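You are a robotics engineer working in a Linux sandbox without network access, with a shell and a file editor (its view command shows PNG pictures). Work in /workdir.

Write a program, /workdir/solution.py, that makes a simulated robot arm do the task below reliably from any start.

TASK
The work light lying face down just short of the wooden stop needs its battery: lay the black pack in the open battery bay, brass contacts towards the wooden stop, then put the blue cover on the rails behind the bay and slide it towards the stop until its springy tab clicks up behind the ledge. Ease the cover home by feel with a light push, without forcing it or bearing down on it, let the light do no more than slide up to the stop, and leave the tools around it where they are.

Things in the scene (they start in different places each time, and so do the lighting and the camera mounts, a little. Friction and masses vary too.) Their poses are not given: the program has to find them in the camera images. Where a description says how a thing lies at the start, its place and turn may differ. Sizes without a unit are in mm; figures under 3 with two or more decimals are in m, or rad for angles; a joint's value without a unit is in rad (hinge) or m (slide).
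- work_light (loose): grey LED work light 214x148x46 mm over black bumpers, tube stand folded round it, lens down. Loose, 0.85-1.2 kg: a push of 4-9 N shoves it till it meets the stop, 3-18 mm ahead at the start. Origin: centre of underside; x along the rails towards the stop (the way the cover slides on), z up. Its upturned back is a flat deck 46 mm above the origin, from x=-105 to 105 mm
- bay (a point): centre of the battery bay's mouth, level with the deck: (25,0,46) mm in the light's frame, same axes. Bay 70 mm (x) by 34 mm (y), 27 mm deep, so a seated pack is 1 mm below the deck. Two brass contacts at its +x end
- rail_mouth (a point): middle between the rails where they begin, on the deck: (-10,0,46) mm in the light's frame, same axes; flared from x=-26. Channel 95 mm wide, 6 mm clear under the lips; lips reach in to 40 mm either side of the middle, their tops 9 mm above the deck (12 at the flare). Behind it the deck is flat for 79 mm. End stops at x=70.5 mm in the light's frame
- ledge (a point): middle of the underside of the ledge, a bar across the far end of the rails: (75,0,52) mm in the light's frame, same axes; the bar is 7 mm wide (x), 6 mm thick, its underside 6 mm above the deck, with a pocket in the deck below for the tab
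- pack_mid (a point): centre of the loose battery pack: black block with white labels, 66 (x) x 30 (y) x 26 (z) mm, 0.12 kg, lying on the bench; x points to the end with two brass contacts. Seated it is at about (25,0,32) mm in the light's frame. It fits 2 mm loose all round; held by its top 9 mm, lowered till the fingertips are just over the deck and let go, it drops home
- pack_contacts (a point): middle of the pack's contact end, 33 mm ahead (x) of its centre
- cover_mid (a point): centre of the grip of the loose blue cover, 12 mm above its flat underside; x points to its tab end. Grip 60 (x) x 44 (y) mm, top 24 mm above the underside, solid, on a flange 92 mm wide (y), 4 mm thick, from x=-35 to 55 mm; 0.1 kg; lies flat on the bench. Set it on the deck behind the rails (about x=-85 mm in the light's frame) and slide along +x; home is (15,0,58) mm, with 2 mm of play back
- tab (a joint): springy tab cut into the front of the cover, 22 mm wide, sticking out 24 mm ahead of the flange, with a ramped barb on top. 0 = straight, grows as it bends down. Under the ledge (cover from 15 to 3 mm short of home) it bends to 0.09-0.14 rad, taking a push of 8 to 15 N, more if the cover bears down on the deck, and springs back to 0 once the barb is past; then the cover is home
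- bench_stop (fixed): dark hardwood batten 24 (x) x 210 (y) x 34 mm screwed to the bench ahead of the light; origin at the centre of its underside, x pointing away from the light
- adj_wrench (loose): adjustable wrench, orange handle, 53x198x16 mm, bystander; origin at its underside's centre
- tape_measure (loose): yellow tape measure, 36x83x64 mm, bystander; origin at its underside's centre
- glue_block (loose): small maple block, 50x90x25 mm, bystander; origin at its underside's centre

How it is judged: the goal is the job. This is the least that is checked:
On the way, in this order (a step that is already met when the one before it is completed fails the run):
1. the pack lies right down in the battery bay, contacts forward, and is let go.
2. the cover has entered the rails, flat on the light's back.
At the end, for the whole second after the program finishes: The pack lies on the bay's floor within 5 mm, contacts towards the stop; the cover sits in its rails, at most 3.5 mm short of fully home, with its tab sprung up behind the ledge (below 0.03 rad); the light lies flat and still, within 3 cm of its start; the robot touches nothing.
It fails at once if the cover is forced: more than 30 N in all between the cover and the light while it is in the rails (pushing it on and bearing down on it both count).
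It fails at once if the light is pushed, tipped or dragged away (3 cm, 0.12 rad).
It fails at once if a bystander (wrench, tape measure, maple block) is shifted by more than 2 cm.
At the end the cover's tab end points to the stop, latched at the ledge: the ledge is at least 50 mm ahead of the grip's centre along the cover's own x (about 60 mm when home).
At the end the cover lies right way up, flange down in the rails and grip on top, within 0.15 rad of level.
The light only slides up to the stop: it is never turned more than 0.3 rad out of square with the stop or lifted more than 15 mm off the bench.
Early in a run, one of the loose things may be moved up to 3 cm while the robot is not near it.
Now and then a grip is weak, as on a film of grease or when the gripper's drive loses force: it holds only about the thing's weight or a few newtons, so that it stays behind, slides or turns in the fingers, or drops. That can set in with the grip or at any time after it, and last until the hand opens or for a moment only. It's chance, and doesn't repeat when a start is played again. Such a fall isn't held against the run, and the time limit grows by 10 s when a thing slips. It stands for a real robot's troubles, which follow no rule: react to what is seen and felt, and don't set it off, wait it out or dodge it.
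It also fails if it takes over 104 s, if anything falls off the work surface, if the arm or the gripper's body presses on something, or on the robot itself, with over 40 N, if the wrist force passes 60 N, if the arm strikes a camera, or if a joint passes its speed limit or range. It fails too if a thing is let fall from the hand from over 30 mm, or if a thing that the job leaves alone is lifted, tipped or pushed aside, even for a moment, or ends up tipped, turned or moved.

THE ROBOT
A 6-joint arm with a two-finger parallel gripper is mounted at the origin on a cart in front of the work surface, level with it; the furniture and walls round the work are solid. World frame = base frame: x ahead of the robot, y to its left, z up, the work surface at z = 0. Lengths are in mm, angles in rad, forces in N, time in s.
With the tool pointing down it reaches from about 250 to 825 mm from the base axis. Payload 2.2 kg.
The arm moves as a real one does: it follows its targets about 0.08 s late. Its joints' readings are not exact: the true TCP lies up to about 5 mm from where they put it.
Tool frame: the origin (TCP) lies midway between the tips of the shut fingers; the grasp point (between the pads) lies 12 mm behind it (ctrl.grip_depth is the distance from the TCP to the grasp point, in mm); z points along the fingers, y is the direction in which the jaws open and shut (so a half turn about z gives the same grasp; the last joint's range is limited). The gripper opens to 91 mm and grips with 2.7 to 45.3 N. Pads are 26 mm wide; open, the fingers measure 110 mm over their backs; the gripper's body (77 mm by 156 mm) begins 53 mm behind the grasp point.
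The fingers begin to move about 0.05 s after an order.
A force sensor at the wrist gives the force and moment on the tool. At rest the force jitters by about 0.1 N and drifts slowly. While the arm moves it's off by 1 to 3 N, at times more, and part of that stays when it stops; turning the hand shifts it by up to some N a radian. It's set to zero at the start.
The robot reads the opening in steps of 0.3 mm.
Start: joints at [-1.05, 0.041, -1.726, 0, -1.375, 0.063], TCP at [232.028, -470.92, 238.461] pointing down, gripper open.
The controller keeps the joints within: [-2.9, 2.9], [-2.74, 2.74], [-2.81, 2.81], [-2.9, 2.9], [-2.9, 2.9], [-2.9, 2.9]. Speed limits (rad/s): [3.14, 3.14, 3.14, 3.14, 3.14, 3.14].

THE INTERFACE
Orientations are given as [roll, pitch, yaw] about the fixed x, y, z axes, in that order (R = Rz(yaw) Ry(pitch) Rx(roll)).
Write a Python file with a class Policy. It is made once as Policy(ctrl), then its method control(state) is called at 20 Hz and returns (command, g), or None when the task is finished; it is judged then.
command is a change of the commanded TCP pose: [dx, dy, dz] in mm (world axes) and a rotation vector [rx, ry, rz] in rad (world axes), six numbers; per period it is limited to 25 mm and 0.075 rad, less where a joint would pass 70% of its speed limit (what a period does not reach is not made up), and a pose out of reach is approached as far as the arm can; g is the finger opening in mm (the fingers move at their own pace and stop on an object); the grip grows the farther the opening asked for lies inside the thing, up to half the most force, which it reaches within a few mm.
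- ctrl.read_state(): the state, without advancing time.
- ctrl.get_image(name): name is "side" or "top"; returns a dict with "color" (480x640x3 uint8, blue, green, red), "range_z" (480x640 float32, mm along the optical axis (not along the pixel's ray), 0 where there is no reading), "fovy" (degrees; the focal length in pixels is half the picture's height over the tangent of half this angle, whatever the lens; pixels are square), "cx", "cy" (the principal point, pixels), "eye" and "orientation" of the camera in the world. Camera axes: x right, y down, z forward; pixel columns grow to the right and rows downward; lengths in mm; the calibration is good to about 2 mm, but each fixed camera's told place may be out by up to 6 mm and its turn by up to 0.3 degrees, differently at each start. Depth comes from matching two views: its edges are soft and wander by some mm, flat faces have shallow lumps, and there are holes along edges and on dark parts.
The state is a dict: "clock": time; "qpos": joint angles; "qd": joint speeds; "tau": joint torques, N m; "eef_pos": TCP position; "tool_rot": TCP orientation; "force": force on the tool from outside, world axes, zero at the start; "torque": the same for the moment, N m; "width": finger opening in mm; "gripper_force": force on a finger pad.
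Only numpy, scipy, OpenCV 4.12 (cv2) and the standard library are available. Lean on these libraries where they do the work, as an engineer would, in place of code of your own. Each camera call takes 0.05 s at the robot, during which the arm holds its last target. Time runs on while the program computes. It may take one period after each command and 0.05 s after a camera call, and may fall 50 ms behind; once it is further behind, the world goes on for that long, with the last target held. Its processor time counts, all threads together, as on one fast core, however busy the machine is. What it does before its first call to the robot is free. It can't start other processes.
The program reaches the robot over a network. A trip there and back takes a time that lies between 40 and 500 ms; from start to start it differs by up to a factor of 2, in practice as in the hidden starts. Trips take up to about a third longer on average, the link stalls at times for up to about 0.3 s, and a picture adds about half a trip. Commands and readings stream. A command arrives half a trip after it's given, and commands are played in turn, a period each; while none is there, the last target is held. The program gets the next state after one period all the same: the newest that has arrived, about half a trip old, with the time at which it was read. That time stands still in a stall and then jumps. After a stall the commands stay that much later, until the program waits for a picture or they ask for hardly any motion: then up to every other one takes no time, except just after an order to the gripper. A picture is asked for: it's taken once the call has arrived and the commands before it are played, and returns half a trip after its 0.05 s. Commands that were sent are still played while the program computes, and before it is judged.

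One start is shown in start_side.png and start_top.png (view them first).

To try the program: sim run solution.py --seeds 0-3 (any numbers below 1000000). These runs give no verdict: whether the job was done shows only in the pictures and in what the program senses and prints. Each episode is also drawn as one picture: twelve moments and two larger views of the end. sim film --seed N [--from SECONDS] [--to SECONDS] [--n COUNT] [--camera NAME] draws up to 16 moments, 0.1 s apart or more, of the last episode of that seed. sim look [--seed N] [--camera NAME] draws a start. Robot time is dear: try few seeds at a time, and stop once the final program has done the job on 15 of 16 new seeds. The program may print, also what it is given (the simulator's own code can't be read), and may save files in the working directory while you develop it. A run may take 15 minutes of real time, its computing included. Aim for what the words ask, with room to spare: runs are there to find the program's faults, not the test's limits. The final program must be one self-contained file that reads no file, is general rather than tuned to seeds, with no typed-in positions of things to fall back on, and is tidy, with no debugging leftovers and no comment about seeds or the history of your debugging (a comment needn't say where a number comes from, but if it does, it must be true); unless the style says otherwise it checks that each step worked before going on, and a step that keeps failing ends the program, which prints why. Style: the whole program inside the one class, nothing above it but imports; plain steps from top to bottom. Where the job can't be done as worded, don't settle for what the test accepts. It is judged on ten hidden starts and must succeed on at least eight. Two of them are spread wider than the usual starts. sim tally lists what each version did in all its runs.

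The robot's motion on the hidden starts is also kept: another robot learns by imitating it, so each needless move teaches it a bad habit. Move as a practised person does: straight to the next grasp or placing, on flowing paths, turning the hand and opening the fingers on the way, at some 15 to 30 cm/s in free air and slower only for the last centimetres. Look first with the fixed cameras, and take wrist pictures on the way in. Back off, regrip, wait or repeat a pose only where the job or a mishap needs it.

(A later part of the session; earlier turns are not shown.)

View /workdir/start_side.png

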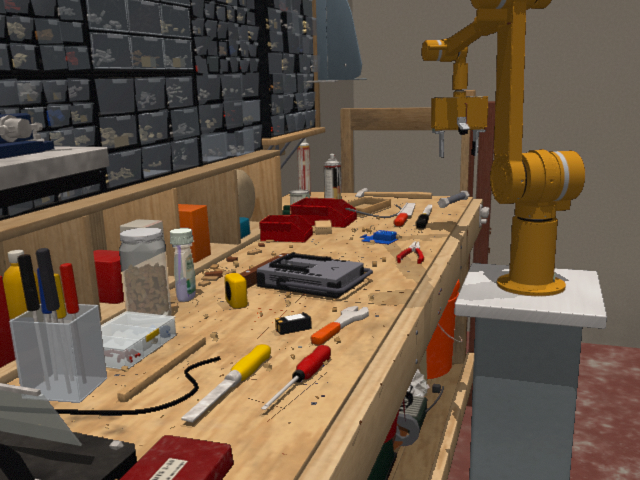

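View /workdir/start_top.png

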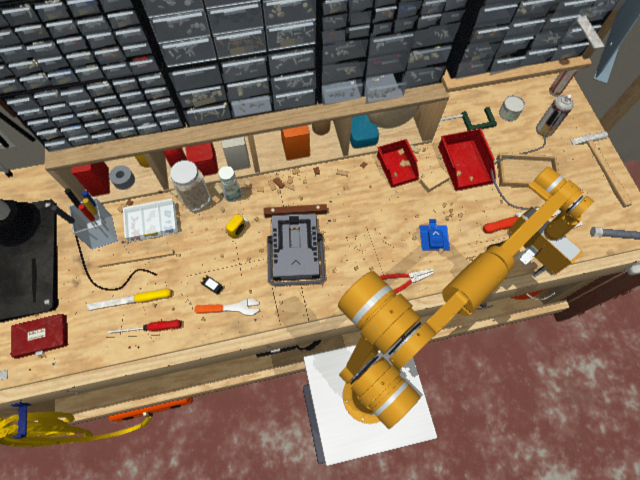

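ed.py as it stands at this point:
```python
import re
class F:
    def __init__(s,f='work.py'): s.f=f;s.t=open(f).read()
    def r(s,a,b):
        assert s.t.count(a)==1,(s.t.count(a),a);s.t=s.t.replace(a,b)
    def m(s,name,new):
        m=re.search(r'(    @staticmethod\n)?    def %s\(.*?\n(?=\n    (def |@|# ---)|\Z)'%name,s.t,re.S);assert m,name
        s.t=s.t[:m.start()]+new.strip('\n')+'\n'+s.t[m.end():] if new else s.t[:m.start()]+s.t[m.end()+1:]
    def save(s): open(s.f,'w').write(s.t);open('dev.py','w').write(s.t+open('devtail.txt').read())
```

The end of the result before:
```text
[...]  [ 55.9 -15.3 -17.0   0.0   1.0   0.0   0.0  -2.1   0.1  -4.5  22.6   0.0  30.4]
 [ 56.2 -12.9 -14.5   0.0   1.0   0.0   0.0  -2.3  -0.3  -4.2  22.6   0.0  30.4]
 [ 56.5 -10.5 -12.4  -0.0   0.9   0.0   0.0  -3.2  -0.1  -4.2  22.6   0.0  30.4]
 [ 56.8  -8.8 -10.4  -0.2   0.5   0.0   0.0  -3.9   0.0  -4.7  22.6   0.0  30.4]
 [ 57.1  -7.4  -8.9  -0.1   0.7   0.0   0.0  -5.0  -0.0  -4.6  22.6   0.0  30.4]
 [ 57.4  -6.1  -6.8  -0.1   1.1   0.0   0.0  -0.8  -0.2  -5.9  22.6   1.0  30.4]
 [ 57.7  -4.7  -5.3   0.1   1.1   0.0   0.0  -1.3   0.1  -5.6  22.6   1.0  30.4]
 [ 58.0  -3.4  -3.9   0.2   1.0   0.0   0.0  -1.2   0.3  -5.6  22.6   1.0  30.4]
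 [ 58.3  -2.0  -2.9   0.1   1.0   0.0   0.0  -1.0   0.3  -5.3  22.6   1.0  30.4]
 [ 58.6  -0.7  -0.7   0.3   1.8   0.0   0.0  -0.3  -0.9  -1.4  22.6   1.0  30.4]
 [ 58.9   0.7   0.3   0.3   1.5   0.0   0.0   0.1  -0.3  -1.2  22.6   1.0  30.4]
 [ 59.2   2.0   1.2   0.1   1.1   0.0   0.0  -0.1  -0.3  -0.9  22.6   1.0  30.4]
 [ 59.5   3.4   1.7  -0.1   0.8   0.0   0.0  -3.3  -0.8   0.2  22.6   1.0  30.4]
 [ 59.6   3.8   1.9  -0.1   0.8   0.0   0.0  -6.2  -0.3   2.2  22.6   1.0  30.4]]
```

```bash
cd /workdir; grep -vE "self\.note\(|self\.trace\." work.py > solution.py; awk 'length>120{print FILENAME": "FNR}' solution.py; python3 -m pyflakes solution.py 2>&1 | head; sed -n 1,520p solution.py
```

```text
solution.py: 409
import cv2
import numpy as np
from scipy.spatial.transform import Rotation


class Policy:
    """Lays the battery pack in the work light's bay, then slides the cover on until it latches.

    Parts and the hand are located by fitting box models to colour edges in both fixed cameras.
    All poses are 4x4 matrices in the scene as the top camera sees it; seeing the hand in the same
    pictures gives the offset from there to the arm's own readings. The hand's frame is upright:
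    origin at the TCP, x as the tool's x, z up. Steps are generators that yield one command a period.
    """

    class Mishap(Exception):
        """A step did not work out."""

    PERIOD = 0.05
    TRIES = 4
    START = (232.028, -470.92, 238.461)  # the controller's TCP target at the start
    CORNERS = np.array([[i, j, k] for i in (0, 1) for j in (0, 1) for k in (0, 1)], float)

    # Heights and places in the light's frame (mm).
    DECK, BAY_X, BAY_FLOOR, HOME_X, NOSE_X = 46, 25, 19, 15, 106.5
    CARRY = DECK + 34  # underside of a carried part, fingertips of the empty hand

    SENSOR_HEIGHT = 195  # force sensor above the TCP

    # Models are boxes: (tint, x range, y range, z range). "hidden" boxes mask edges of no use.
    MARKS = ([("black", (71.4, 79.7), (-51.3, 51.3), (46, 58)), ("black", (70, 97.7), (-15, 15), (46, 46.1)),
              ("hidden", (-12, 64), (-19, 19), (46, 46.1))]
             + [("black", (-14, 79.7), (40 * s, 51.3 * s), (46, 55)) for s in (1, -1)]
             + [("hidden", (-27, -12), (41 * s, 56 * s), (46, 57)) for s in (1, -1)]
             + [("black", (x - 6.3, x + 2.7), (58 * s, 67.5 * s), (46, 48))
                for s in (1, -1) for x in range(-54, 55, 18)])
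    LIGHT_TOP = (MARKS + [("white", (-105, 105), (-72, 72), (45.9, 46))]
                 + [("hidden", (-103, 115), (70 * s, 90 * s), (45, 46.1)) for s in (1, -1)])
    LIGHT_SIDE = MARKS + [("grey", (-105, 105), (-71, 71), (0.7, 46))]
    STOP = [("brown", (0, 24), (-105, 105), (0, 34)), ("hidden", (-50, 1), (-85, 85), (0, 46))]
    PACK = [("black", (-32, 32), (-14.8, 14.8), (0.4, 25.2)), ("white", (-20.7, 15), (-11, 11), (25.2, 25.8)),
            ("hidden", (26, 35), (-13, 13), (17, 26.3))]
    COVER = [("blue", (-35, 53), (-45.6, 45.6), (0, 4)), ("blue", (-29.3, 29.3), (-21.3, 21.3), (4, 23.3)),
             ("blue", (30, 77), (-10.6, 10.6), (0, 4)), ("blue", (67, 72), (-10.6, 10.6), (4, 8.5))]
    RAILED = (COVER[:2] + [("hidden", (45, 80), (-52, 52), (0, 12))]
              + [("hidden", (-34, 80), (39 * s, 52 * s), (0, 9)) for s in (1, -1)])
    HAND = [("yellow", (-21.4, 21.4), (-78, 78), (83, 170)), ("grey", (-20.2, 20.2), (-72.4, 72.4), (170, 170.2)),
            ("hidden", (-30, 30), (-30, 30), (170, 260)), ("hidden", (-58, -22), (-17, 17), (69, 128)),
            ("hidden", (-14, 14), (-60, 60), (71, 75))]

    def __init__(self, ctrl):
        self.ctrl = ctrl
        # width: between the pads; grip: fingertips above its underside; level: pitch too small to measure.
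        self.pack = {"name": "pack", "model": self.PACK, "width": 30, "grip": 16, "level": 0.05}
        self.cover = {"name": "cover", "model": self.COVER, "width": 44, "grip": 8, "level": 0.025}
        self.cameras = {}
        self.top = self.side = self.light = self.clear_score = self.stop = None
        self.held = self.in_hand = self.hand_seen = None
        self.pack_checked = False
        self.offset = np.zeros(3)
        self.state = ctrl.read_state()
        self.target = self.pose(*self.START, self.yaw(self.reading()))
        self.opening = self.state["width"]
        self.steps = self.job()

    def control(self, state):
        self.state = state
        try:
            return next(self.steps, None)
        except self.Mishap as reason:
            print(f"Stopped: {reason}")
            return None

    # ------------------------------------------------------------------ the job

    def job(self):
        self.survey()
        yield from self.attempt(self.pack, self.load_pack)
        yield from self.attempt(self.cover, self.fit_cover)
        print("Done: the pack is in the bay and the cover is home.")

    def attempt(self, part, step):
        for _ in range(self.TRIES):
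            try:
                yield from step()
                return
            except self.Mishap as reason:
                print(f"{part['name']}: {reason}")
                yield from self.recover(part)
        raise self.Mishap(f"the {part['name']} could not be fitted in {self.TRIES} tries")

    def load_pack(self):
        yield from self.look_for(self.pack)
        self.pack_checked = self.pack_seated()
        if self.pack_checked:
            return
        yield from self.grasp(self.pack)
        yield from self.carry(self.pack, self.BAY_X)
        yield from self.lower_into_bay()
        yield from self.release(self.pack)
        self.pack["pose"] = self.light @ self.pose(self.BAY_X, 0, self.BAY_FLOOR)

    def fit_cover(self):
        yield from self.approach_cover()
        if not (self.pack_checked or self.pack_seated()):
            print("pack: it is not seen lying right down in the bay")
            yield from self.attempt(self.pack, self.load_pack)
            raise self.Mishap("it had to wait for the pack")
        self.pack_checked = True
        if self.on_track(self.cover["pose"]):
            yield from self.grasp_in_rails()
            height, zero, speed = self.DECK + 1, self.state["force"], 0
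        else:
            yield from self.grasp(self.cover)
            yield from self.carry(self.cover, -104)
            height, zero, speed = self.DECK + 1.9, self.state["force"], 25
            # Gliding in, rather than dropping straight down, keeps the elbow from reversing just over the deck.
            yield from self.move(self.holding_at(-93, height + 2.5), self.holding_at(-80, height),
                                 speed=60, end_speed=speed)
        felt_home = yield from self.slide_home(height, zero, speed)
        yield from self.release(self.cover)
        yield from self.move(self.raised(self.hand(), 45))
        yield from self.check_home(felt_home)

    def approach_cover(self):
        """Hover over the cover and see how it lies under the hand; if it is not there, look for it."""
        cover = self.cover
        if not cover["lost"] and self.on_track(cover["pose"]):
            return
        if not cover["lost"] and cover["pose"][2, 3] < 1:
            self.open_for(cover)
            yield from self.travel(self.above(cover))
            yield from self.look()
            self.follow_light()
            seen = self.follow(self.COVER, self.COVER, cover["pose"])
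            if seen is not None:
                cover["pose"] = seen
                return
        yield from self.look_for(cover)

    def look_for(self, part):
        """Find a part from just short of it, where the arm does not hide it from the top camera."""
        self.open_for(part)
        goal = self.above(part)
        for turn in (-0.27, -0.7, 0.7):
            aside = np.clip(self.bearing(goal) + turn, -1.1, 1.1)
            here, stand = self.hand(), self.pose(450 * np.cos(aside), 450 * np.sin(aside), 110, aside / 2)
            if self.bearing(here) < aside < self.bearing(goal):
                across = np.array([-np.sin(aside), np.cos(aside)])
                share = max(here[:2, 3] @ across / ((here - goal)[:2, 3] @ across), 0.3)
                yaw = self.yaw(here) + share * (self.yaw(goal) - self.yaw(here))
                stand = self.pose(*(here + share * (goal - here))[:2, 3], 110, yaw)
            yield from self.travel(stand)
            yield from self.look()
            self.follow_light()
            seen = self.find(part)
            if seen is not None:
                part.update(pose=seen, lost=False)
                return
        raise self.Mishap("it cannot be found lying the right way up")

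    def grasp(self, part):
        goal = self.grasp_pose(part)
        self.open_for(part)
        over = [self.above(part)] if np.linalg.norm((goal - self.hand())[:2, 3]) > 15 else []
        if not over and self.hand()[2, 3] > goal[2, 3] + 50:
            over = [self.raised(goal, 40)]
        yield from self.move(*over, self.raised(goal, 30 - part["grip"]), end_speed=20)
        if (yield from self.feel(goal, speed=20, force=6)):
            part["lost"] = True
            raise self.Mishap("a finger met something on the way down")
        yield from self.close(part, goal)

    def grasp_in_rails(self):
        """Take hold of the cover again, coming in from behind so that the arm is already moving its way."""
        goal = self.grasp_pose(self.cover)
        self.open_for(self.cover)
        yield from self.travel(goal @ self.pose(-22, 0, 36))
        yield from self.move(goal @ self.pose(-8, 0, 2), goal, speed=40)
        yield from self.close(self.cover, goal)

    def close(self, part, hand):
        """Grip the part, and grip it anew if the pads do not press as they should."""
        for _ in range(self.TRIES):
            self.opening = part["width"] - 8
            for _ in range(20):
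                yield from self.hold(1)
                if self.state["gripper_force"] > 15:
                    break
            if abs(self.state["width"] - part["width"]) > 2.5:
                part["lost"] = True
                raise self.Mishap(f"the fingers closed to {self.state['width']:.0f} mm")
            if self.state["gripper_force"] > 10:
                # The pads centre the part and square it up, all but its pitch.
                lying = np.linalg.inv(hand) @ part["pose"]
                self.in_hand = self.pose(lying[0, 3], 0, lying[2, 3], pitch=-np.arcsin(lying[2, 0]))
                self.held = part
                return
            print(f"{part['name']}: the grip is weak, gripping again")
            yield from self.release(part)
        raise self.Mishap("the grip stays weak")

    def carry(self, part, x):
        """Carry the part over a place on the light's middle line and see how it sits in the fingers."""
        yield from self.travel(self.holding_at(x, self.CARRY))
        yield from self.look()
        yield from self.hold(1)
        self.follow_light()
        expected = self.hand_seen @ self.in_hand
        seen, score = self.search([self.side], part["model"], [expected], (6, 0, 3))
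        if score < 0.5:
            starts = [self.hand_seen @ self.pose(z=5, pitch=p) @ self.pose(z=-5) @ self.flat(self.in_hand)
                      for p in np.arange(-0.5, 0.51, 0.1)]
            slipped, slipped_score = self.search([self.side], part["model"], starts, (12, 0, 6))
            if slipped_score > score + 0.12:
                seen, score = slipped, slipped_score
        if score < 0.2:
            raise self.Mishap("it cannot be seen in the fingers")
        seen = self.refine([self.side], part["model"], seen, "xzp")
        if abs(seen[2, 0]) < part["level"]:
            seen = self.refine([self.side], part["model"], self.flat(seen), "xz")
        self.in_hand = np.linalg.inv(self.hand_seen) @ seen

    def lower_into_bay(self):
        """Lower the pack until the fingertips are just over the deck, stepping away from what it catches on."""
        x, y, free = self.BAY_X, 0.0, self.state
        for _ in range(6):
            goal = self.holding_at(x, self.DECK, y)
            rim = goal[2, 3]
            if self.hand()[2, 3] > rim + 3:
                yield from self.move(self.raised(goal, 18), self.raised(goal, 3), speed=70, end_speed=9)
            goal[2, 3] = self.DECK + 3 + 13 * abs(goal[2, 0])
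            caught = yield from self.feel(goal, speed=9, force=4, clear_below=rim - 4)
            if not caught or self.hand(self.reading())[2, 3] < goal[2, 3] + 3:
                return
            yield from self.hold(5)
            force, torque = ((self.state[key] - free[key]) @ self.light[:3, :3] for key in ("force", "torque"))
            if force[2] > 2.5:
                print("pack: it has caught on the rim of the bay")
                lever = self.SENSOR_HEIGHT + self.pack["grip"]
                contact = (1000 * np.array([-torque[1], torque[0]]) - lever * force[:2]) / force[2]
                yield from self.move(self.holding_at(x, self.DECK + 8, y), speed=70)
                x, y = (x, y) - 2.5 * (contact / (33, 15)).clip(-1, 1)
        raise self.Mishap("it keeps catching on the rim of the bay")

    def slide_home(self, height, zero, speed):
        """Slide the cover along the rails just clear of the deck; return whether it was felt to reach home.

        Once the tab meets the ledge the cover creeps, taking the light along to the stop, until the
        push has eased off with the click and firms up again against the end stops.
        """
        axes, to_light = self.light[:3, :3], np.linalg.inv(self.light)
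        home = self.HOME_X + max((to_light @ self.stop)[0, 3] - self.NOSE_X, 0)
        ledge = self.HOME_X - 17
        x = (to_light @ self.hand() @ self.in_hand)[0, 3]
        give, push, peak, clicked = np.zeros(2), 0.0, 0.0, False
        for _ in range(400):
            at = (to_light @ self.hand(self.reading()) @ self.in_hand)[0, 3]
            force = (self.state["force"] - zero) @ axes
            push = (push - force[0]) / 2
            if at > ledge and not clicked:
                peak = max(peak, push)
                clicked = at > self.HOME_X - 6 and push < min(peak - 2.5, 0.45 * peak)
            enough = np.clip(0.8 * peak, 5, 10) if clicked and at > home - 3 else 14 if at > ledge else 8
            if -force[0] > enough or abs(force).sum() > 21:
                return at > home - 4
            if self.state["gripper_force"] < 8 or self.state["width"] < self.cover["width"] - 3 or at > home + 12:
                print("cover: it is slipping in the fingers")
                return False
            # Give way to the rails and the deck, but not to the ledge, which presses the tab down.
            pressure = force[1:] - force[1:].clip((-1.5, -1.5 if at < ledge else -np.inf), 1.5)
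            give = (give + 0.008 * pressure).clip((-2, -1.2), (2, 1.2))
            creep = 8 if x < home - 10 else 4.5
            speed = min(speed + 4, np.clip(1.8 * (ledge - x), creep, 35))
            x = min(x + speed * self.PERIOD, max(at + 8 + 0.25 * speed, x))
            yield self.command(self.holding_at(x, height + give[1], give[0]))
        return False

    def check_home(self, felt_home):
        """See how far the light has slid and where the cover stands on it."""
        yield from self.look()
        views = [dict(self.top, model=self.LIGHT_TOP), dict(self.side, model=self.LIGHT_SIDE)]
        light, _ = self.search(views, None, [self.light @ self.pose(12)], (18, 6, 0))
        self.light = self.refine(views, None, light, "xyw")
        views, home = [self.top, self.side], self.light @ self.pose(self.HOME_X, 0, self.DECK)
        seen, score = self.search(views, self.RAILED, [home @ self.pose(-51)], (57, 0, 0))
        self.cover.update(pose=self.refine(views, self.RAILED, seen, "x"), lost=score < 0.25)
        short = -(np.linalg.inv(home) @ self.cover["pose"])[0, 3]
        if self.cover["lost"]:
            raise self.Mishap("it is not seen in the rails")
        if short > 2:
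            raise self.Mishap(f"it is {short:.1f} mm short of home")
        if not felt_home:
            raise self.Mishap("it was not felt to reach the end stops")

    def release(self, part):
        self.held = None
        self.opening = part["width"] + 10
        for _ in range(20):
            yield from self.hold(1)
            if self.state["width"] > part["width"] + 4:
                break

    def recover(self, part):
        """Let go of the part, having first set it down if it is still held."""
        if self.held:
            self.held = None
            down = self.hand()
            down[2, 3] = part["grip"] - 3
            yield from self.feel(down, speed=12, force=4)
            part.update(pose=self.flat(self.hand(self.reading()) @ self.in_hand), lost=True)
        if self.opening < part["width"]:
            yield from self.release(part)

    # ------------------------------------------------------------------ poses for the hand

    def reading(self):
        """The hand's pose as the arm reports it."""
        return self.pose(*self.state["eef_pos"], *self.state["tool_rot"][::-1]) @ self.pose(roll=np.pi)

    def hand(self, arm_pose=None):
        """A pose of the arm (by default its present target) in the scene."""
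        return self.pose(*self.offset) @ (self.target if arm_pose is None else arm_pose)

    def raised(self, T, height):
        return self.pose(z=height) @ T

    def flat(self, T):
        return self.pose(*T[:3, 3], self.yaw(T))

    def grasp_pose(self, part):
        """The hand square to the part; a pack lying tilted on the light is taken by its higher end."""
        T = part["pose"] @ self.pose(z=part["grip"])
        if part is self.pack and self.over_light(T):
            rise = T[2, 0]
            T = self.flat(T) @ self.pose(pitch=-np.arcsin(rise)) @ self.pose(np.clip(40 * rise, -14, 14))
            return self.raised(T, max(self.DECK + 2.5 + 13 * abs(rise) - T[2, 3], 0))
        return T

    def above(self, part):
        T = self.grasp_pose(part)
        return self.raised(T, max(self.CARRY - T[2, 3], 40))

    def open_for(self, part):
        self.opening = part["width"] + (10 if part is self.cover and self.on_track(part["pose"]) else 24)

    def holding_at(self, x, z, y=0.0):
        """The hand's pose that puts the held part square to the light at this place in the light's frame."""
        return self.light @ self.pose(x, y, z) @ np.linalg.inv(self.in_hand)

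    def over_light(self, T):
        return (abs((np.linalg.inv(self.light) @ T)[:2, 3]) < (107, 74)).all()

    def over_bay(self, T):
        return (abs((np.linalg.inv(self.light) @ T)[:2, 3] - (self.BAY_X, 0)) < (25, 6)).all()

    def on_track(self, T):
        """Whether a cover at this pose lies on the deck with its flange between the rails."""
        local = np.linalg.inv(self.light) @ T
        x, y, z = local[:3, 3]
        return -78 < x < 22 and abs(y) < 5 and abs(z - self.DECK) < 4.5 and abs(self.yaw(local)) < 0.1

    # ------------------------------------------------------------------ motion

    def command(self, T):
        """One period's command to a pose in the scene; notices a held part leaving the fingers."""
        if self.held and self.state["width"] < self.held["width"] - 3:
            part, self.held = self.held, None
            last_held = self.flat(self.hand(self.reading()) @ self.in_hand)
            if np.linalg.norm((last_held - part["pose"])[:2, 3]) > 15:
                part.update(pose=last_held, lost=True)
            raise self.Mishap("it slipped out of the fingers")
        T = self.pose(*-self.offset) @ T
        turn = Rotation.from_matrix(T[:3, :3] @ self.target[:3, :3].T).as_rotvec()
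        change = np.r_[(T - self.target)[:3, 3], turn]
        self.target = T
        return change, self.opening

    def hold(self, periods):
        for _ in range(periods):
            yield self.command(self.hand())

    def travel(self, goal):
        """Go to a pose, rising first if the way there would pass too low."""
        here = self.hand()
        clear = self.CARRY + (self.held["grip"] if self.held else 0)
        if here[2, 3] < clear - 5:
            yield from self.move(self.raised(here, clear - here[2, 3]), goal)
        else:
            yield from self.move(goal)

    def move(self, *poses, speed=280, end_speed=0):
        """Follow the poses on one smooth path with rounded corners, turning on the way."""
        lever, acceleration, corner = np.array([250, 800, 800]), 600, 30

        def coordinates(T):
            roll, pitch, yaw = Rotation.from_matrix(T[:3, :3]).as_euler("xyz")
            return np.r_[T[:3, 3], lever * np.array([yaw, pitch, roll])]

        knots = [coordinates(T) for T in (self.hand(), *poses)]
        path = [knots[0]]
        for before, knot, after in zip(knots, knots[1:], knots[2:]):
            a, b = (knot + (end - knot) * min(0.5, corner / (np.linalg.norm(end - knot) + 1e-6))
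                    for end in (before, after))
            path += [(1 - t) ** 2 * a + 2 * t * (1 - t) * knot + t ** 2 * b for t in np.linspace(0, 1, 12)]
        path = np.array(path + [knots[-1]])
        distance = np.r_[0, np.cumsum(np.linalg.norm(np.diff(path, axis=0), axis=1))]
        done = pace = 0.0
        while done < distance[-1]:
            braking = np.sqrt(max(end_speed, 6) ** 2 + 0.9 * acceleration * max(distance[-1] - done - pace * self.PERIOD, 0))
            pace = min(pace + acceleration * self.PERIOD, speed, braking)
            done += pace * self.PERIOD
            point = np.array([np.interp(done, distance, column) for column in path.T])
            yield self.command(self.pose(*point[:3], *point[3:] / lever))

    def feel(self, goal, speed, force, clear_below=-np.inf):
        """Move straight down to the goal's height and return whether something was met on the way.

        The target only runs a little ahead of the last reading, which bounds the contact force
        however late the readings are. Below the height clear_below the pace picks up.
        """
        zero, z = self.state["force"][2], self.hand()[2, 3]
        for _ in range(200):
            seen = self.hand(self.reading())[2, 3]
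            if self.state["force"][2] - zero > force:
                return True
            if seen < goal[2, 3] + 0.8:
                return False
            pace = 2.5 * speed if seen < clear_below else speed
            z = max(z - pace * self.PERIOD, min(seen - 1 - 0.35 * pace, z), goal[2, 3])
            yield self.command(self.raised(goal, z - goal[2, 3]))
        return True

    # ------------------------------------------------------------------ finding things

    def survey(self):
        """Find everything from the start pose, and line the side camera up with the top one on the light."""
        self.top, self.side = self.picture("top"), self.picture("side")
        self.light = self.find_light()
        starts = [self.light @ self.pose(self.NOSE_X + 10, yaw=a) for a in (-0.05, 0, 0.05)]
        stop, score = self.search([self.top], self.STOP, starts, (15, 24, 0))
        if score < 0.15:
            raise self.Mishap("the wooden stop is not seen ahead of the light")
        self.stop = self.refine([self.top], self.STOP, stop, "xyw")
        seen, score = self.search([self.side], self.LIGHT_SIDE, [self.light], (36, 0, 12))
        seen = self.refine([self.side], self.LIGHT_SIDE, seen, "xz")
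        self.side["pose"] = self.cameras["side"] = self.light @ np.linalg.inv(seen) @ self.cameras["side"]
        for part in (self.pack, self.cover):
            seen = self.find(part)
            part.update(pose=self.light if seen is None else seen, lost=seen is None)

    def look(self):
        """Take both pictures and measure the hand's offset in them."""
        yield from self.hold(2)
        self.top, self.side = self.picture("top"), self.picture("side")
        self.state = self.ctrl.read_state()
        views, reading, half = [self.top, self.side], self.reading(), self.state["width"] / 2
        model = self.HAND + [("grey", (-13.2, 13.2), ((half + 2) * s, (half + 9.3) * s), (-0.5, 71)) for s in (1, -1)]
        if np.linalg.norm((reading - self.target)[:3, 3]) > 5 or abs(reading - self.target)[:3, :3].max() > 0.015:
            print("The arm fell short of its target; carrying on from where it is.")
            self.target = reading
        seen, score = self.search(views, model, [self.hand(reading)], (24, 24, 12))
        if score < 0.25:
            raise self.Mishap("the hand cannot be made out in the pictures")
        self.hand_seen = self.refine(views, model, seen, "xyz")
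        self.offset = (self.hand_seen - reading)[:3, 3]

    def follow_light(self):
        """Update the light's pose: exactly if the top camera has a clear view, else only if it has moved."""
        seen, score = self.search([self.top], self.LIGHT_TOP, [self.light], (33, 33, 0))
        if score > 0.85 * self.clear_score:
            seen = self.refine([self.top], self.LIGHT_TOP, seen, "xyw")
        else:
            seen = self.follow(self.LIGHT_TOP, self.LIGHT_SIDE, self.light)
        if seen is not None:
            self.light = seen

    def follow(self, top_model, side_model, T):
        """The pose of a partly hidden thing last seen at T: T if it has not moved, None if it is lost."""
        views = [dict(self.top, model=top_model), dict(self.side, model=side_model)]
        seen, score = self.search(views, None, [T], (36, 36, 0))
        if np.linalg.norm((seen - T)[:3, 3]) > 5:
            starts = [T @ self.pose(yaw=a) for a in (0, -0.1, 0.1, -0.2, 0.2)]
            seen, score = self.search(views, None, starts, (36, 36, 0))
            score -= 0.1
        if score < 0.3:
            return None
        seen = self.refine(views, None, seen, "xyw")
        change = np.linalg.inv(T) @ seen
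        return T if np.linalg.norm(change[:2, 3]) + 40 * abs(self.yaw(change)) < 3.5 else seen

    def find_light(self):
        """The light is the biggest grey patch at the height of its deck."""
        pixels = np.dstack(np.meshgrid(np.arange(640), np.arange(480)))
        points = self.top["pose"][:3, 3] + self.rays(self.top, pixels) * self.top["depth"][..., None]
        mask = self.in_reach(points) & (abs(points[..., 2] - self.DECK) < 16) & (self.tint(self.top, "grey") > -0.7)
        patches = self.patches(mask, 3, 1000, 9000)
        if not patches:
            raise self.Mishap("the work light is not seen")
        middle, heading = self.middle_and_heading(max(patches, key=len), self.DECK)
        starts = [self.pose(*middle, 0, heading + end + a) for end in (0, np.pi) for a in (-0.1, -0.05, 0, 0.05, 0.1)]
        light, score = self.search([self.top], self.LIGHT_TOP, starts, (18, 12, 0))
        if score < 0.35:
            raise self.Mishap("the work light's rails are not seen")
        self.clear_score = score
        return self.refine([self.top], self.LIGHT_TOP, light, "xyw")

    def find(self, part):
        """Find the pack by its label or the cover by its colour; None if it is not seen."""
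        if part is self.pack:
            if self.pack_seated():
                return self.light @ self.pose(self.BAY_X, 0, self.BAY_FLOOR)
            bright = self.top["colour"][..., 1] * (self.tint(self.top, "grey") > -0.6)
            patches = [patch for level in (75, 120, 175) for patch in self.patches(bright > level, 3, 35, 170)]
            height, centre, turns, best_score = 26, -3, (0, np.pi), 0.5
        else:
            patches = self.patches(self.tint(self.top, "blue") > 0.5, 1, 450, 1600)
            height, centre, turns, best_score = 6, 13, np.arange(0, 6.2, 0.2), 0.4
        best = None
        for patch in patches:
            points = self.cloud(self.top, patch)
```

```bash
cd /workdir; cat > e12.py <<'E'
from ed import F
f=F()
f.r('''        over = [self.above(part)] if np.linalg.norm((goal - self.hand())[:2, 3]) > 15 else []
        if not over and self.hand()[2, 3] > goal[2, 3] + 50:
            over = [self.raised(goal, 40)]
        yield from self.move(*over, self''','''        over = self.above(part) if np.linalg.norm((goal - self.hand())[:2, 3]) > 15 else self.raised(goal, 40)
        yield from self.move(over, self''')
f.r('''            braking = np.sqrt(max(end_speed, 6) ** 2 + 0.9 * acceleration * max(distance[-1] - done - pace * self.PERIOD, 0))
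''','''            left = max(distance[-1] - done - pace * self.PERIOD, 0)
            braking = np.sqrt(max(end_speed, 6) ** 2 + 0.9 * acceleration * left)
''')
f.r('''            if seen < goal[2, 3] + 0.8:
                return False
''','''            waited += z <= goal[2, 3]
            if seen < goal[2, 3] + 0.8 or waited > 16:
                return False
''')
f.r('''zero, z = self.state["force"][2], self.hand()[2, 3]''','''zero, z, waited = self.state["force"][2], self.hand()[2, 3], 0''')
f.r('''        seen = self.refine([self.side], self.LIGHT_SIDE, seen, "xz")
''','''        if score < 0.2:
            raise self.Mishap("the side camera does not see the work light")
        seen = self.refine([self.side], self.LIGHT_SIDE, seen, "xz")
''')
f.r('''        yield from self.look()
        yield from self.hold(1)
''','''        yield from self.look()
        yield from self.hold(1)  # notices a part that has dropped meanwhile
''')
f.r('''            raise self.Mishap("it was not felt to reach the end stops")
''','''            raise self.Mishap("it was not felt to reach the end stops")
        print(f"cover: felt at the end stops and seen within {abs(short):.1f} mm of home")
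''')
f.r('''            if -force[0] > enough or abs(force).sum() > 21:
''','''            if -force[0] > enough or abs(force).sum() > 21:
                print(f"cover: push ended at {-force[0]:.1f} N, {'after the' if clicked else 'with no'} click")
''')
f.save()
E
python3 e12.py; grep -vE "self\.note\(|self\.trace\." work.py > solution.py; awk 'length>120{print FILENAME": "FNR}' solution.py; sim run solution.py --seeds 100-107
```

```text
seed 100: ran (30.3 s, 1.04 s of it while the program computed)
  peaks (forces smoothed over 0.04 s; joint_speed as a share of its limit): {'wrist_N': 10.24, 'joint_speed': 0.16}
  printed:
    cover: push ended at 6.9 N, after the click
    cover: felt at the end stops and seen within 1.5 mm of home
    Done: the pack is in the bay and the cover is home.
seed 101: ran (53.76 s, 1.46 s of it while the program computed)
  peaks (forces smoothed over 0.04 s; joint_speed as a share of its limit): {'wrist_N': 24.83, 'joint_speed': 0.2}
  printed:
    pack: a finger met something on the way down
    cover: it slipped out of the fingers
    cover: push ended at 6.0 N, with no click
    cover: it is 98.8 mm short of home
    cover: push ended at 6.0 N, with no click
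    cover: it is 98.7 mm short of home
    cover: push ended at 8.8 N, with no click
    cover: it is 98.9 mm short of home
    Stopped: the cover could not be fitted in 4 tries
seed 102: ran (33.42 s, 0.61 s of it while the program computed)
  peaks (forces smoothed over 0.04 s; joint_speed as a share of its limit): {'wrist_N': 8.54, 'joint_speed': 0.31}
  printed:
    cover: push ended at 6.4 N, after the click
    cover: felt at the end stops and seen within 0.9 mm of home
    Done: the pack is in the bay and the cover is home.
seed 103: ran (32.91 s, 1.0 s of it while the program computed)
  peaks (forces smoothed over 0.04 s; joint_speed as a share of its limit): {'wrist_N': 7.48, 'joint_speed': 0.24}
  printed:
    cover: push ended at 5.5 N, after the click
    cover: felt at the end stops and seen within 1.7 mm of home
    Done: the pack is in the bay and the cover is home.
seed 104: ran (33.26 s, 0.89 s of it while the program computed)
  peaks (forces smoothed over 0.04 s; joint_speed as a share of its limit): {'wrist_N': 11.4, 'joint_speed': 0.18}
  printed:
    cover: push ended at 5.3 N, after the click
    cover: felt at the end stops and seen within 1.1 mm of home
    Done: the pack is in the bay and the cover is home.
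seed 105: ran (37.88 s, 0.61 s of it while the program computed)
  peaks (forces smoothed over 0.04 s; joint_speed as a share of its limit): {'wrist_N': 9.76, 'joint_speed': 0.26}
  printed:
    pack: it has caught on the rim of the bay
    cover: push ended at 6.0 N, after the click
    cover: felt at the end stops and seen within 2.1 mm of home
    Done: the pack is in the bay and the cover is home.
seed 106: ran (32.92 s, 0.82 s of it while the program computed)
  peaks (forces smoothed over 0.04 s; joint_speed as a share of its limit): {'wrist_N': 7.96, 'joint_speed': 0.17}
  printed:
    cover: push ended at 5.8 N, after the click
    cover: felt at the end stops and seen within 2.2 mm of home
    Done: the pack is in the bay and the cover is home.
seed 107: ran (32.56 s, 0.5 s of it while the program computed)
  peaks (forces smoothed over 0.04 s; joint_speed as a share of its limit): {'wrist_N': 9.2, 'joint_speed': 0.21}
  printed:
    cover: push ended at 5.3 N, after the click
    cover: felt at the end stops and seen within 1.2 mm of home
    Done: the pack is in the bay and the cover is home.
seed 100 drawn, picture: /workdir/pics/film_34_100.png
seed 101 drawn, picture: /workdir/pics/film_34_101.png
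seed 102 drawn, picture: /workdir/pics/film_34_102.png
seed 103 drawn, picture: /workdir/pics/film_34_103.png
seed 104 drawn, picture: /workdir/pics/film_34_104.png
seed 105 drawn, picture: /workdir/pics/film_34_105.png
seed 106 drawn, picture: /workdir/pics/film_34_106.png
seed 107 drawn, picture: /workdir/pics/film_34_107.png
8 run
```

View /workdir/pics/film_34_101.png

```bash
cd /workdir; sim run dev.py --seeds 101 | cut -c1-150
```

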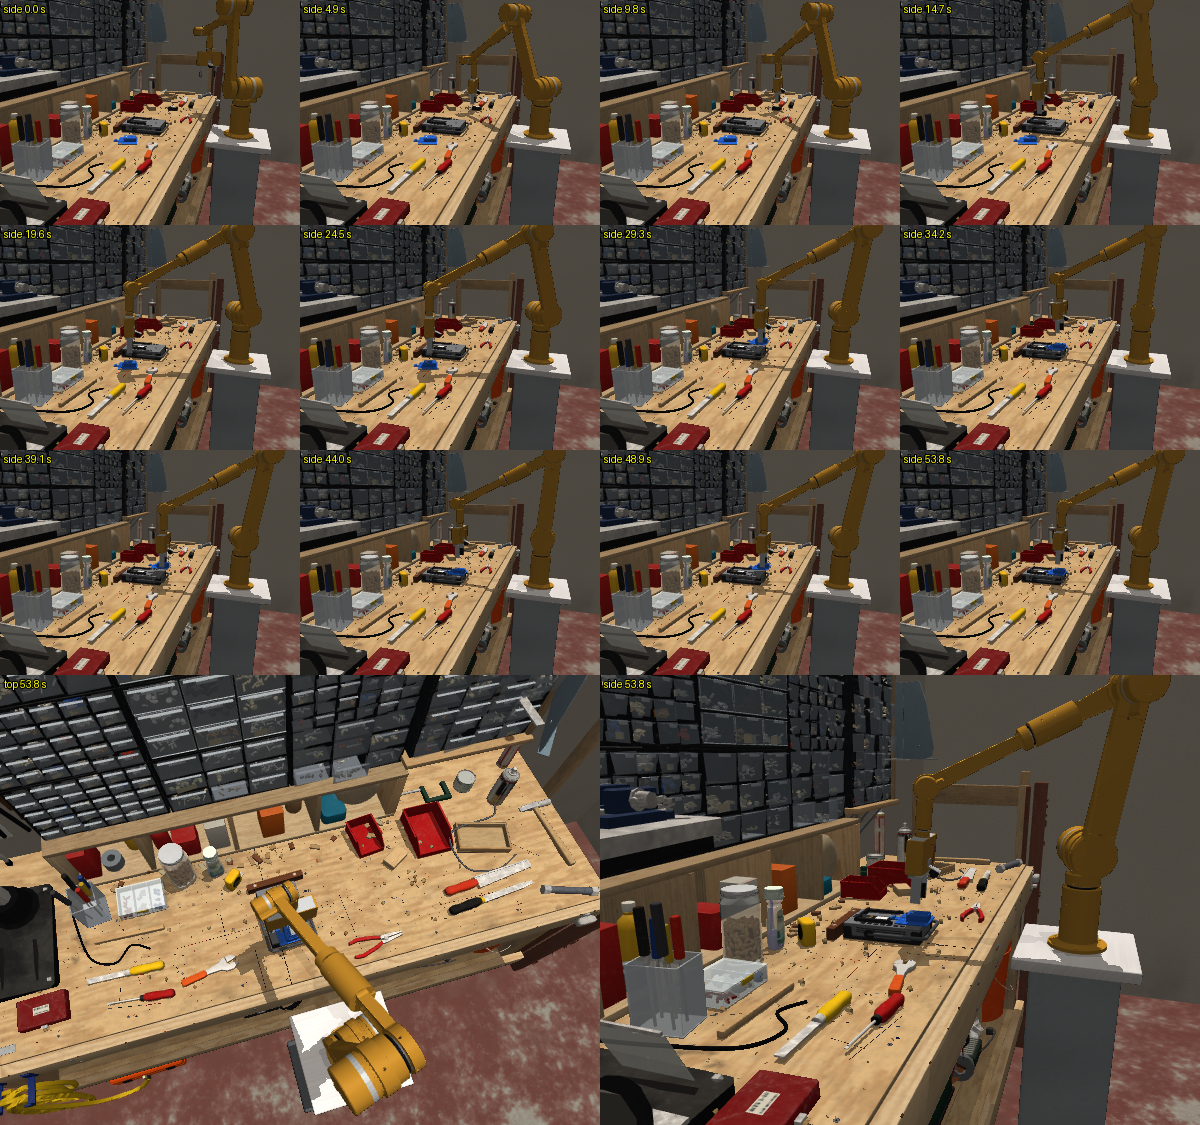

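```text
seed 101: stopped at 65.72 s: the program stopped with an error, or used up its computing time (65.72 s, 1.66 s of it while the program computed)
  peaks (forces smoothed over 0.04 s; joint_speed as a share of its limit): {'wrist_N': 23.59, 'joint_speed': 0.2}
  printed:
    Traceback (most recent call last):
      File "/workdir/dev.py", line 819, in control
        pickle.dump((s.log,s.pics,s.trace),open('/workdir/data/r%s.pkl'%tag,'wb'))
        ~~~~~~~~~~~^^^^^^^^^^^^^^^^^^^^^^^^^^^^^^^^^^^^^^^^^^^^^^^^^^^^^^^^^^^^^^^
    OSError: [Errno 27] File too large
    0.0 light 0.87
    0.0 stop 0.65
    0.0 side 0.84 [-2.87 -0.12  1.43]
    0.0 seated 0.23 0.19 [23.27 28.87]
    0.0 cand pack [ 451.31 -397.91   27.41] 0.82 0.58
    0.0 cand pack [ 451.02 -399.31   27.23] 0.84 0.53
    0.0 cand pack [ 451.02 -397.99   27.41] 0.82 0.55
    0.0 cand cover [509.85 284.63   6.57] 0.99 0.29
    2.9 hand 0.61 [ 3.92 -1.26 -2.37]
    2.9 light top 0.95
    2.9   change [ 0. -0.  0.  0.  0.  0.]
    2.9 seated 0.23 0.19 [21.33 28.43]
    2.9 cand pack [ 450.97 -396.59   28.3 ] 0.82 0.58
    2.9 cand pack [475.85 165.27  14.81] 0.16 0.41
    2.9 cand pack [ 450.41 -397.8    28.52] 0.85 0.54
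    2.9 cand pack [ 322.27 -264.81   13.5 ] 0.2 0.41
    2.9 cand pack [ 450.41 -396.84   28.65] 0.82 0.56
    2.9 cand pack [ 323.96 -256.9    16.46] 0.21 1.09
    2.9 seated 0.23 0.19 [21.33 28.43]
    pack: a finger met something on the way down
    8.1 hand 0.62 [ 4.09 -1.68 -1.91]
    8.1 light top 0.95
    8.1   change [-0.01 -0.01  0.    0.    0.   -0.  ]
    8.1 seated 0.22 0.19 [22.05 27.  ]
    8.1 cand pack [ 427.62 -417.03   25.13] 0.81 0.53
    8.1 cand pack [ 427.96 -417.04   25.14] 0.94 0.52
    8.1 cand pack [ 429.36 -416.32   25.19] 0.9 0.51
    8.1 seated 0.22 0.19 [22.05 27.  ]
    15.0 hand 0.77 [ 2.06  0.17 -2.78]
    15.1 light top 0.28
    15.1 follow 24 0.55
    15.1   change 0.55 [ 0.15 -0.32  0.    0.    0.    0.49]
    15.1 inhand score 0.7
    15.1 inhand 0.7 [  1.15  -0.   -14.13   0.    -1.21  -0.  ]
    15.1   used [  0.96   0.   -14.2    0.     0.     0.  ]
    17.4 bay False [ 0.44  0.25 -0.57]
    20.0 hand 0.66 [ 1.08  0.07 -2.03]
    20.0 light top 0.81
    20.0   change [ 0.05  0.03  0.    0.    0.   -0.17]
    20.0 follow 4 0.79
    20.0   change 0.79 [-0.41  0.49  0.    0.    0.   -0.26]
    20.0 seated 0.98 0.78 [40.86 41.56]
    25.4 hand 0.75 [ 1.81 -0.44 -2.04]
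    25.5 light top 0.3
    25.5 follow 24 0.53
    25.5   change 0.53 [ 0.41 -1.4   0.    0.    0.    1.71]
    25.5 inhand score 0.88
    25.5 inhand 0.88 [ 0.17  0.   -6.44 -0.    0.37  0.  ]
    25.5   used [ 0.22  0.   -6.47  0.02  0.01 -0.  ]
    cover: push ended at 7.8 N, with no click
    26.5 slide 13.84 -122.19 0.0 False [-7.77 -0.62 23.84]
    28.2 hand 0.81 [ 1.95 -0.44 -2.01]
    28.2 light slid [ 0.14 -0.97  0.    0.    0.    1.68]
    28.2 home 0.93 98.68
    cover: it is 98.7 mm short of home
    30.4 hand 0.85 [ 2.61 -0.17 -2.16]
    30.4 light top 0.82
    30.4   change [-0.27  0.93  0.    0.    0.   -1.51]
    30.4 cand cover [422.21  81.    49.71] 0.87 0.05
    30.4 fallen [-83.07  -0.64  46.05   1.66  -0.99   0.61]
    35.1 hand 0.75 [ 1.8  -0.37 -1.89]
    35.2 light top 0.31
    35.2 follow 24 0.54
    35.2   change 0.54 [ 0.56 -1.29  0.    0.    0.    1.44]
    35.2 inhand score 0.88
    35.2 inhand 0.88 [ 1.41  0.   -7.1   0.   -0.01 -0.  ]
    35.2   used [ 1.42  0.   -7.11  0.05  0.    0.  ]
    cover: push ended at 5.1 N, with no click
    36.0 slide 13.97 -122.56 0.0 False [-5.1   0.19 19.93]
    37.8 hand 0.79 [ 1.63 -0.46 -1.85]
    37.8 light slid [ 0.15 -1.04  0.    0.    0.    1.35]
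    37.8 home 0.92 98.8
    cover: it is 98.8 mm short of home
    39.8 hand 0.85 [ 2.49  0.14 -2.  ]
    39.8 light top 0.82
    39.8   change [-0.17  1.05  0.    0.    0.   -1.39]
    39.8 cand cover [422.61  81.48  49.66] 0.81 -0.01
    39.8 fallen [-83.18  -0.39  46.07   1.65  -1.02   0.92]
    44.6 hand 0.75 [ 1.79 -0.28 -1.85]
    44.6 light top 0.31
    44.6 follow 24 0.54
    44.6   change 0.54 [ 0.56 -1.3   0.    0.    0.    1.53]
    44.6 inhand score 0.88
    44.6 inhand 0.88 [ 1.19  0.   -6.97 -0.   -0.03 -0.  ]
    44.6   used [ 1.17  0.   -6.95 -0.03 -0.02 -0.  ]
    cover: push ended at 4.4 N, with no click
    45.5 slide 14.0 -122.5 0.0 False [-4.45  0.35 16.46]
    47.3 hand 0.79 [ 1.7  -0.51 -1.89]
    47.3 light slid [ 0.3  -0.98  0.    0.    0.    1.53]
    47.3 home 0.92 98.42
    cover: it is 98.4 mm short of home
    49.4 hand 0.85 [ 2.53  0.15 -2.06]
    49.4 light top 0.81
    49.4   change [-0.24  0.97  0.    0.    0.   -1.5 ]
    49.4 cand cover [422.15  81.41  48.98] 0.81 0.02
    49.4 fallen [-82.81  -0.35  46.1    1.66  -0.83   0.88]
    54.1 hand 0.74 [ 1.77 -0.28 -1.87]
    54.2 light top 0.31
    54.2 follow 24 0.54
    54.2   change 0.54 [ 0.53 -1.25  0.    0.    0.    1.49]
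    54.2 inhand score 0.88
    54.2 inhand 0.88 [ 1.3   0.   -7.08  0.   -0.14  0.  ]
    54.2   used [ 1.29  0.   -7.06 -0.04 -0.02 -0.  ]
    cover: push ended at 6.2 N, after the click
    63.9 slide 13.96 2.38 5.34 True [-6.15  0.05 -2.38]
    65.6 hand 0.87 [ 1.9   0.06 -2.38]
    65.6 light slid [14.04 -0.6   0.    0.    0.    1.08]
    65.6 home 0.92 -2.1
    cover: felt at the end stops and seen within 2.1 mm of home
    Done: the pack is in the bay and the cover is home.
    tag 81483
seed 101 drawn, picture: /workdir/pics/film_35_101.png
1 run
```

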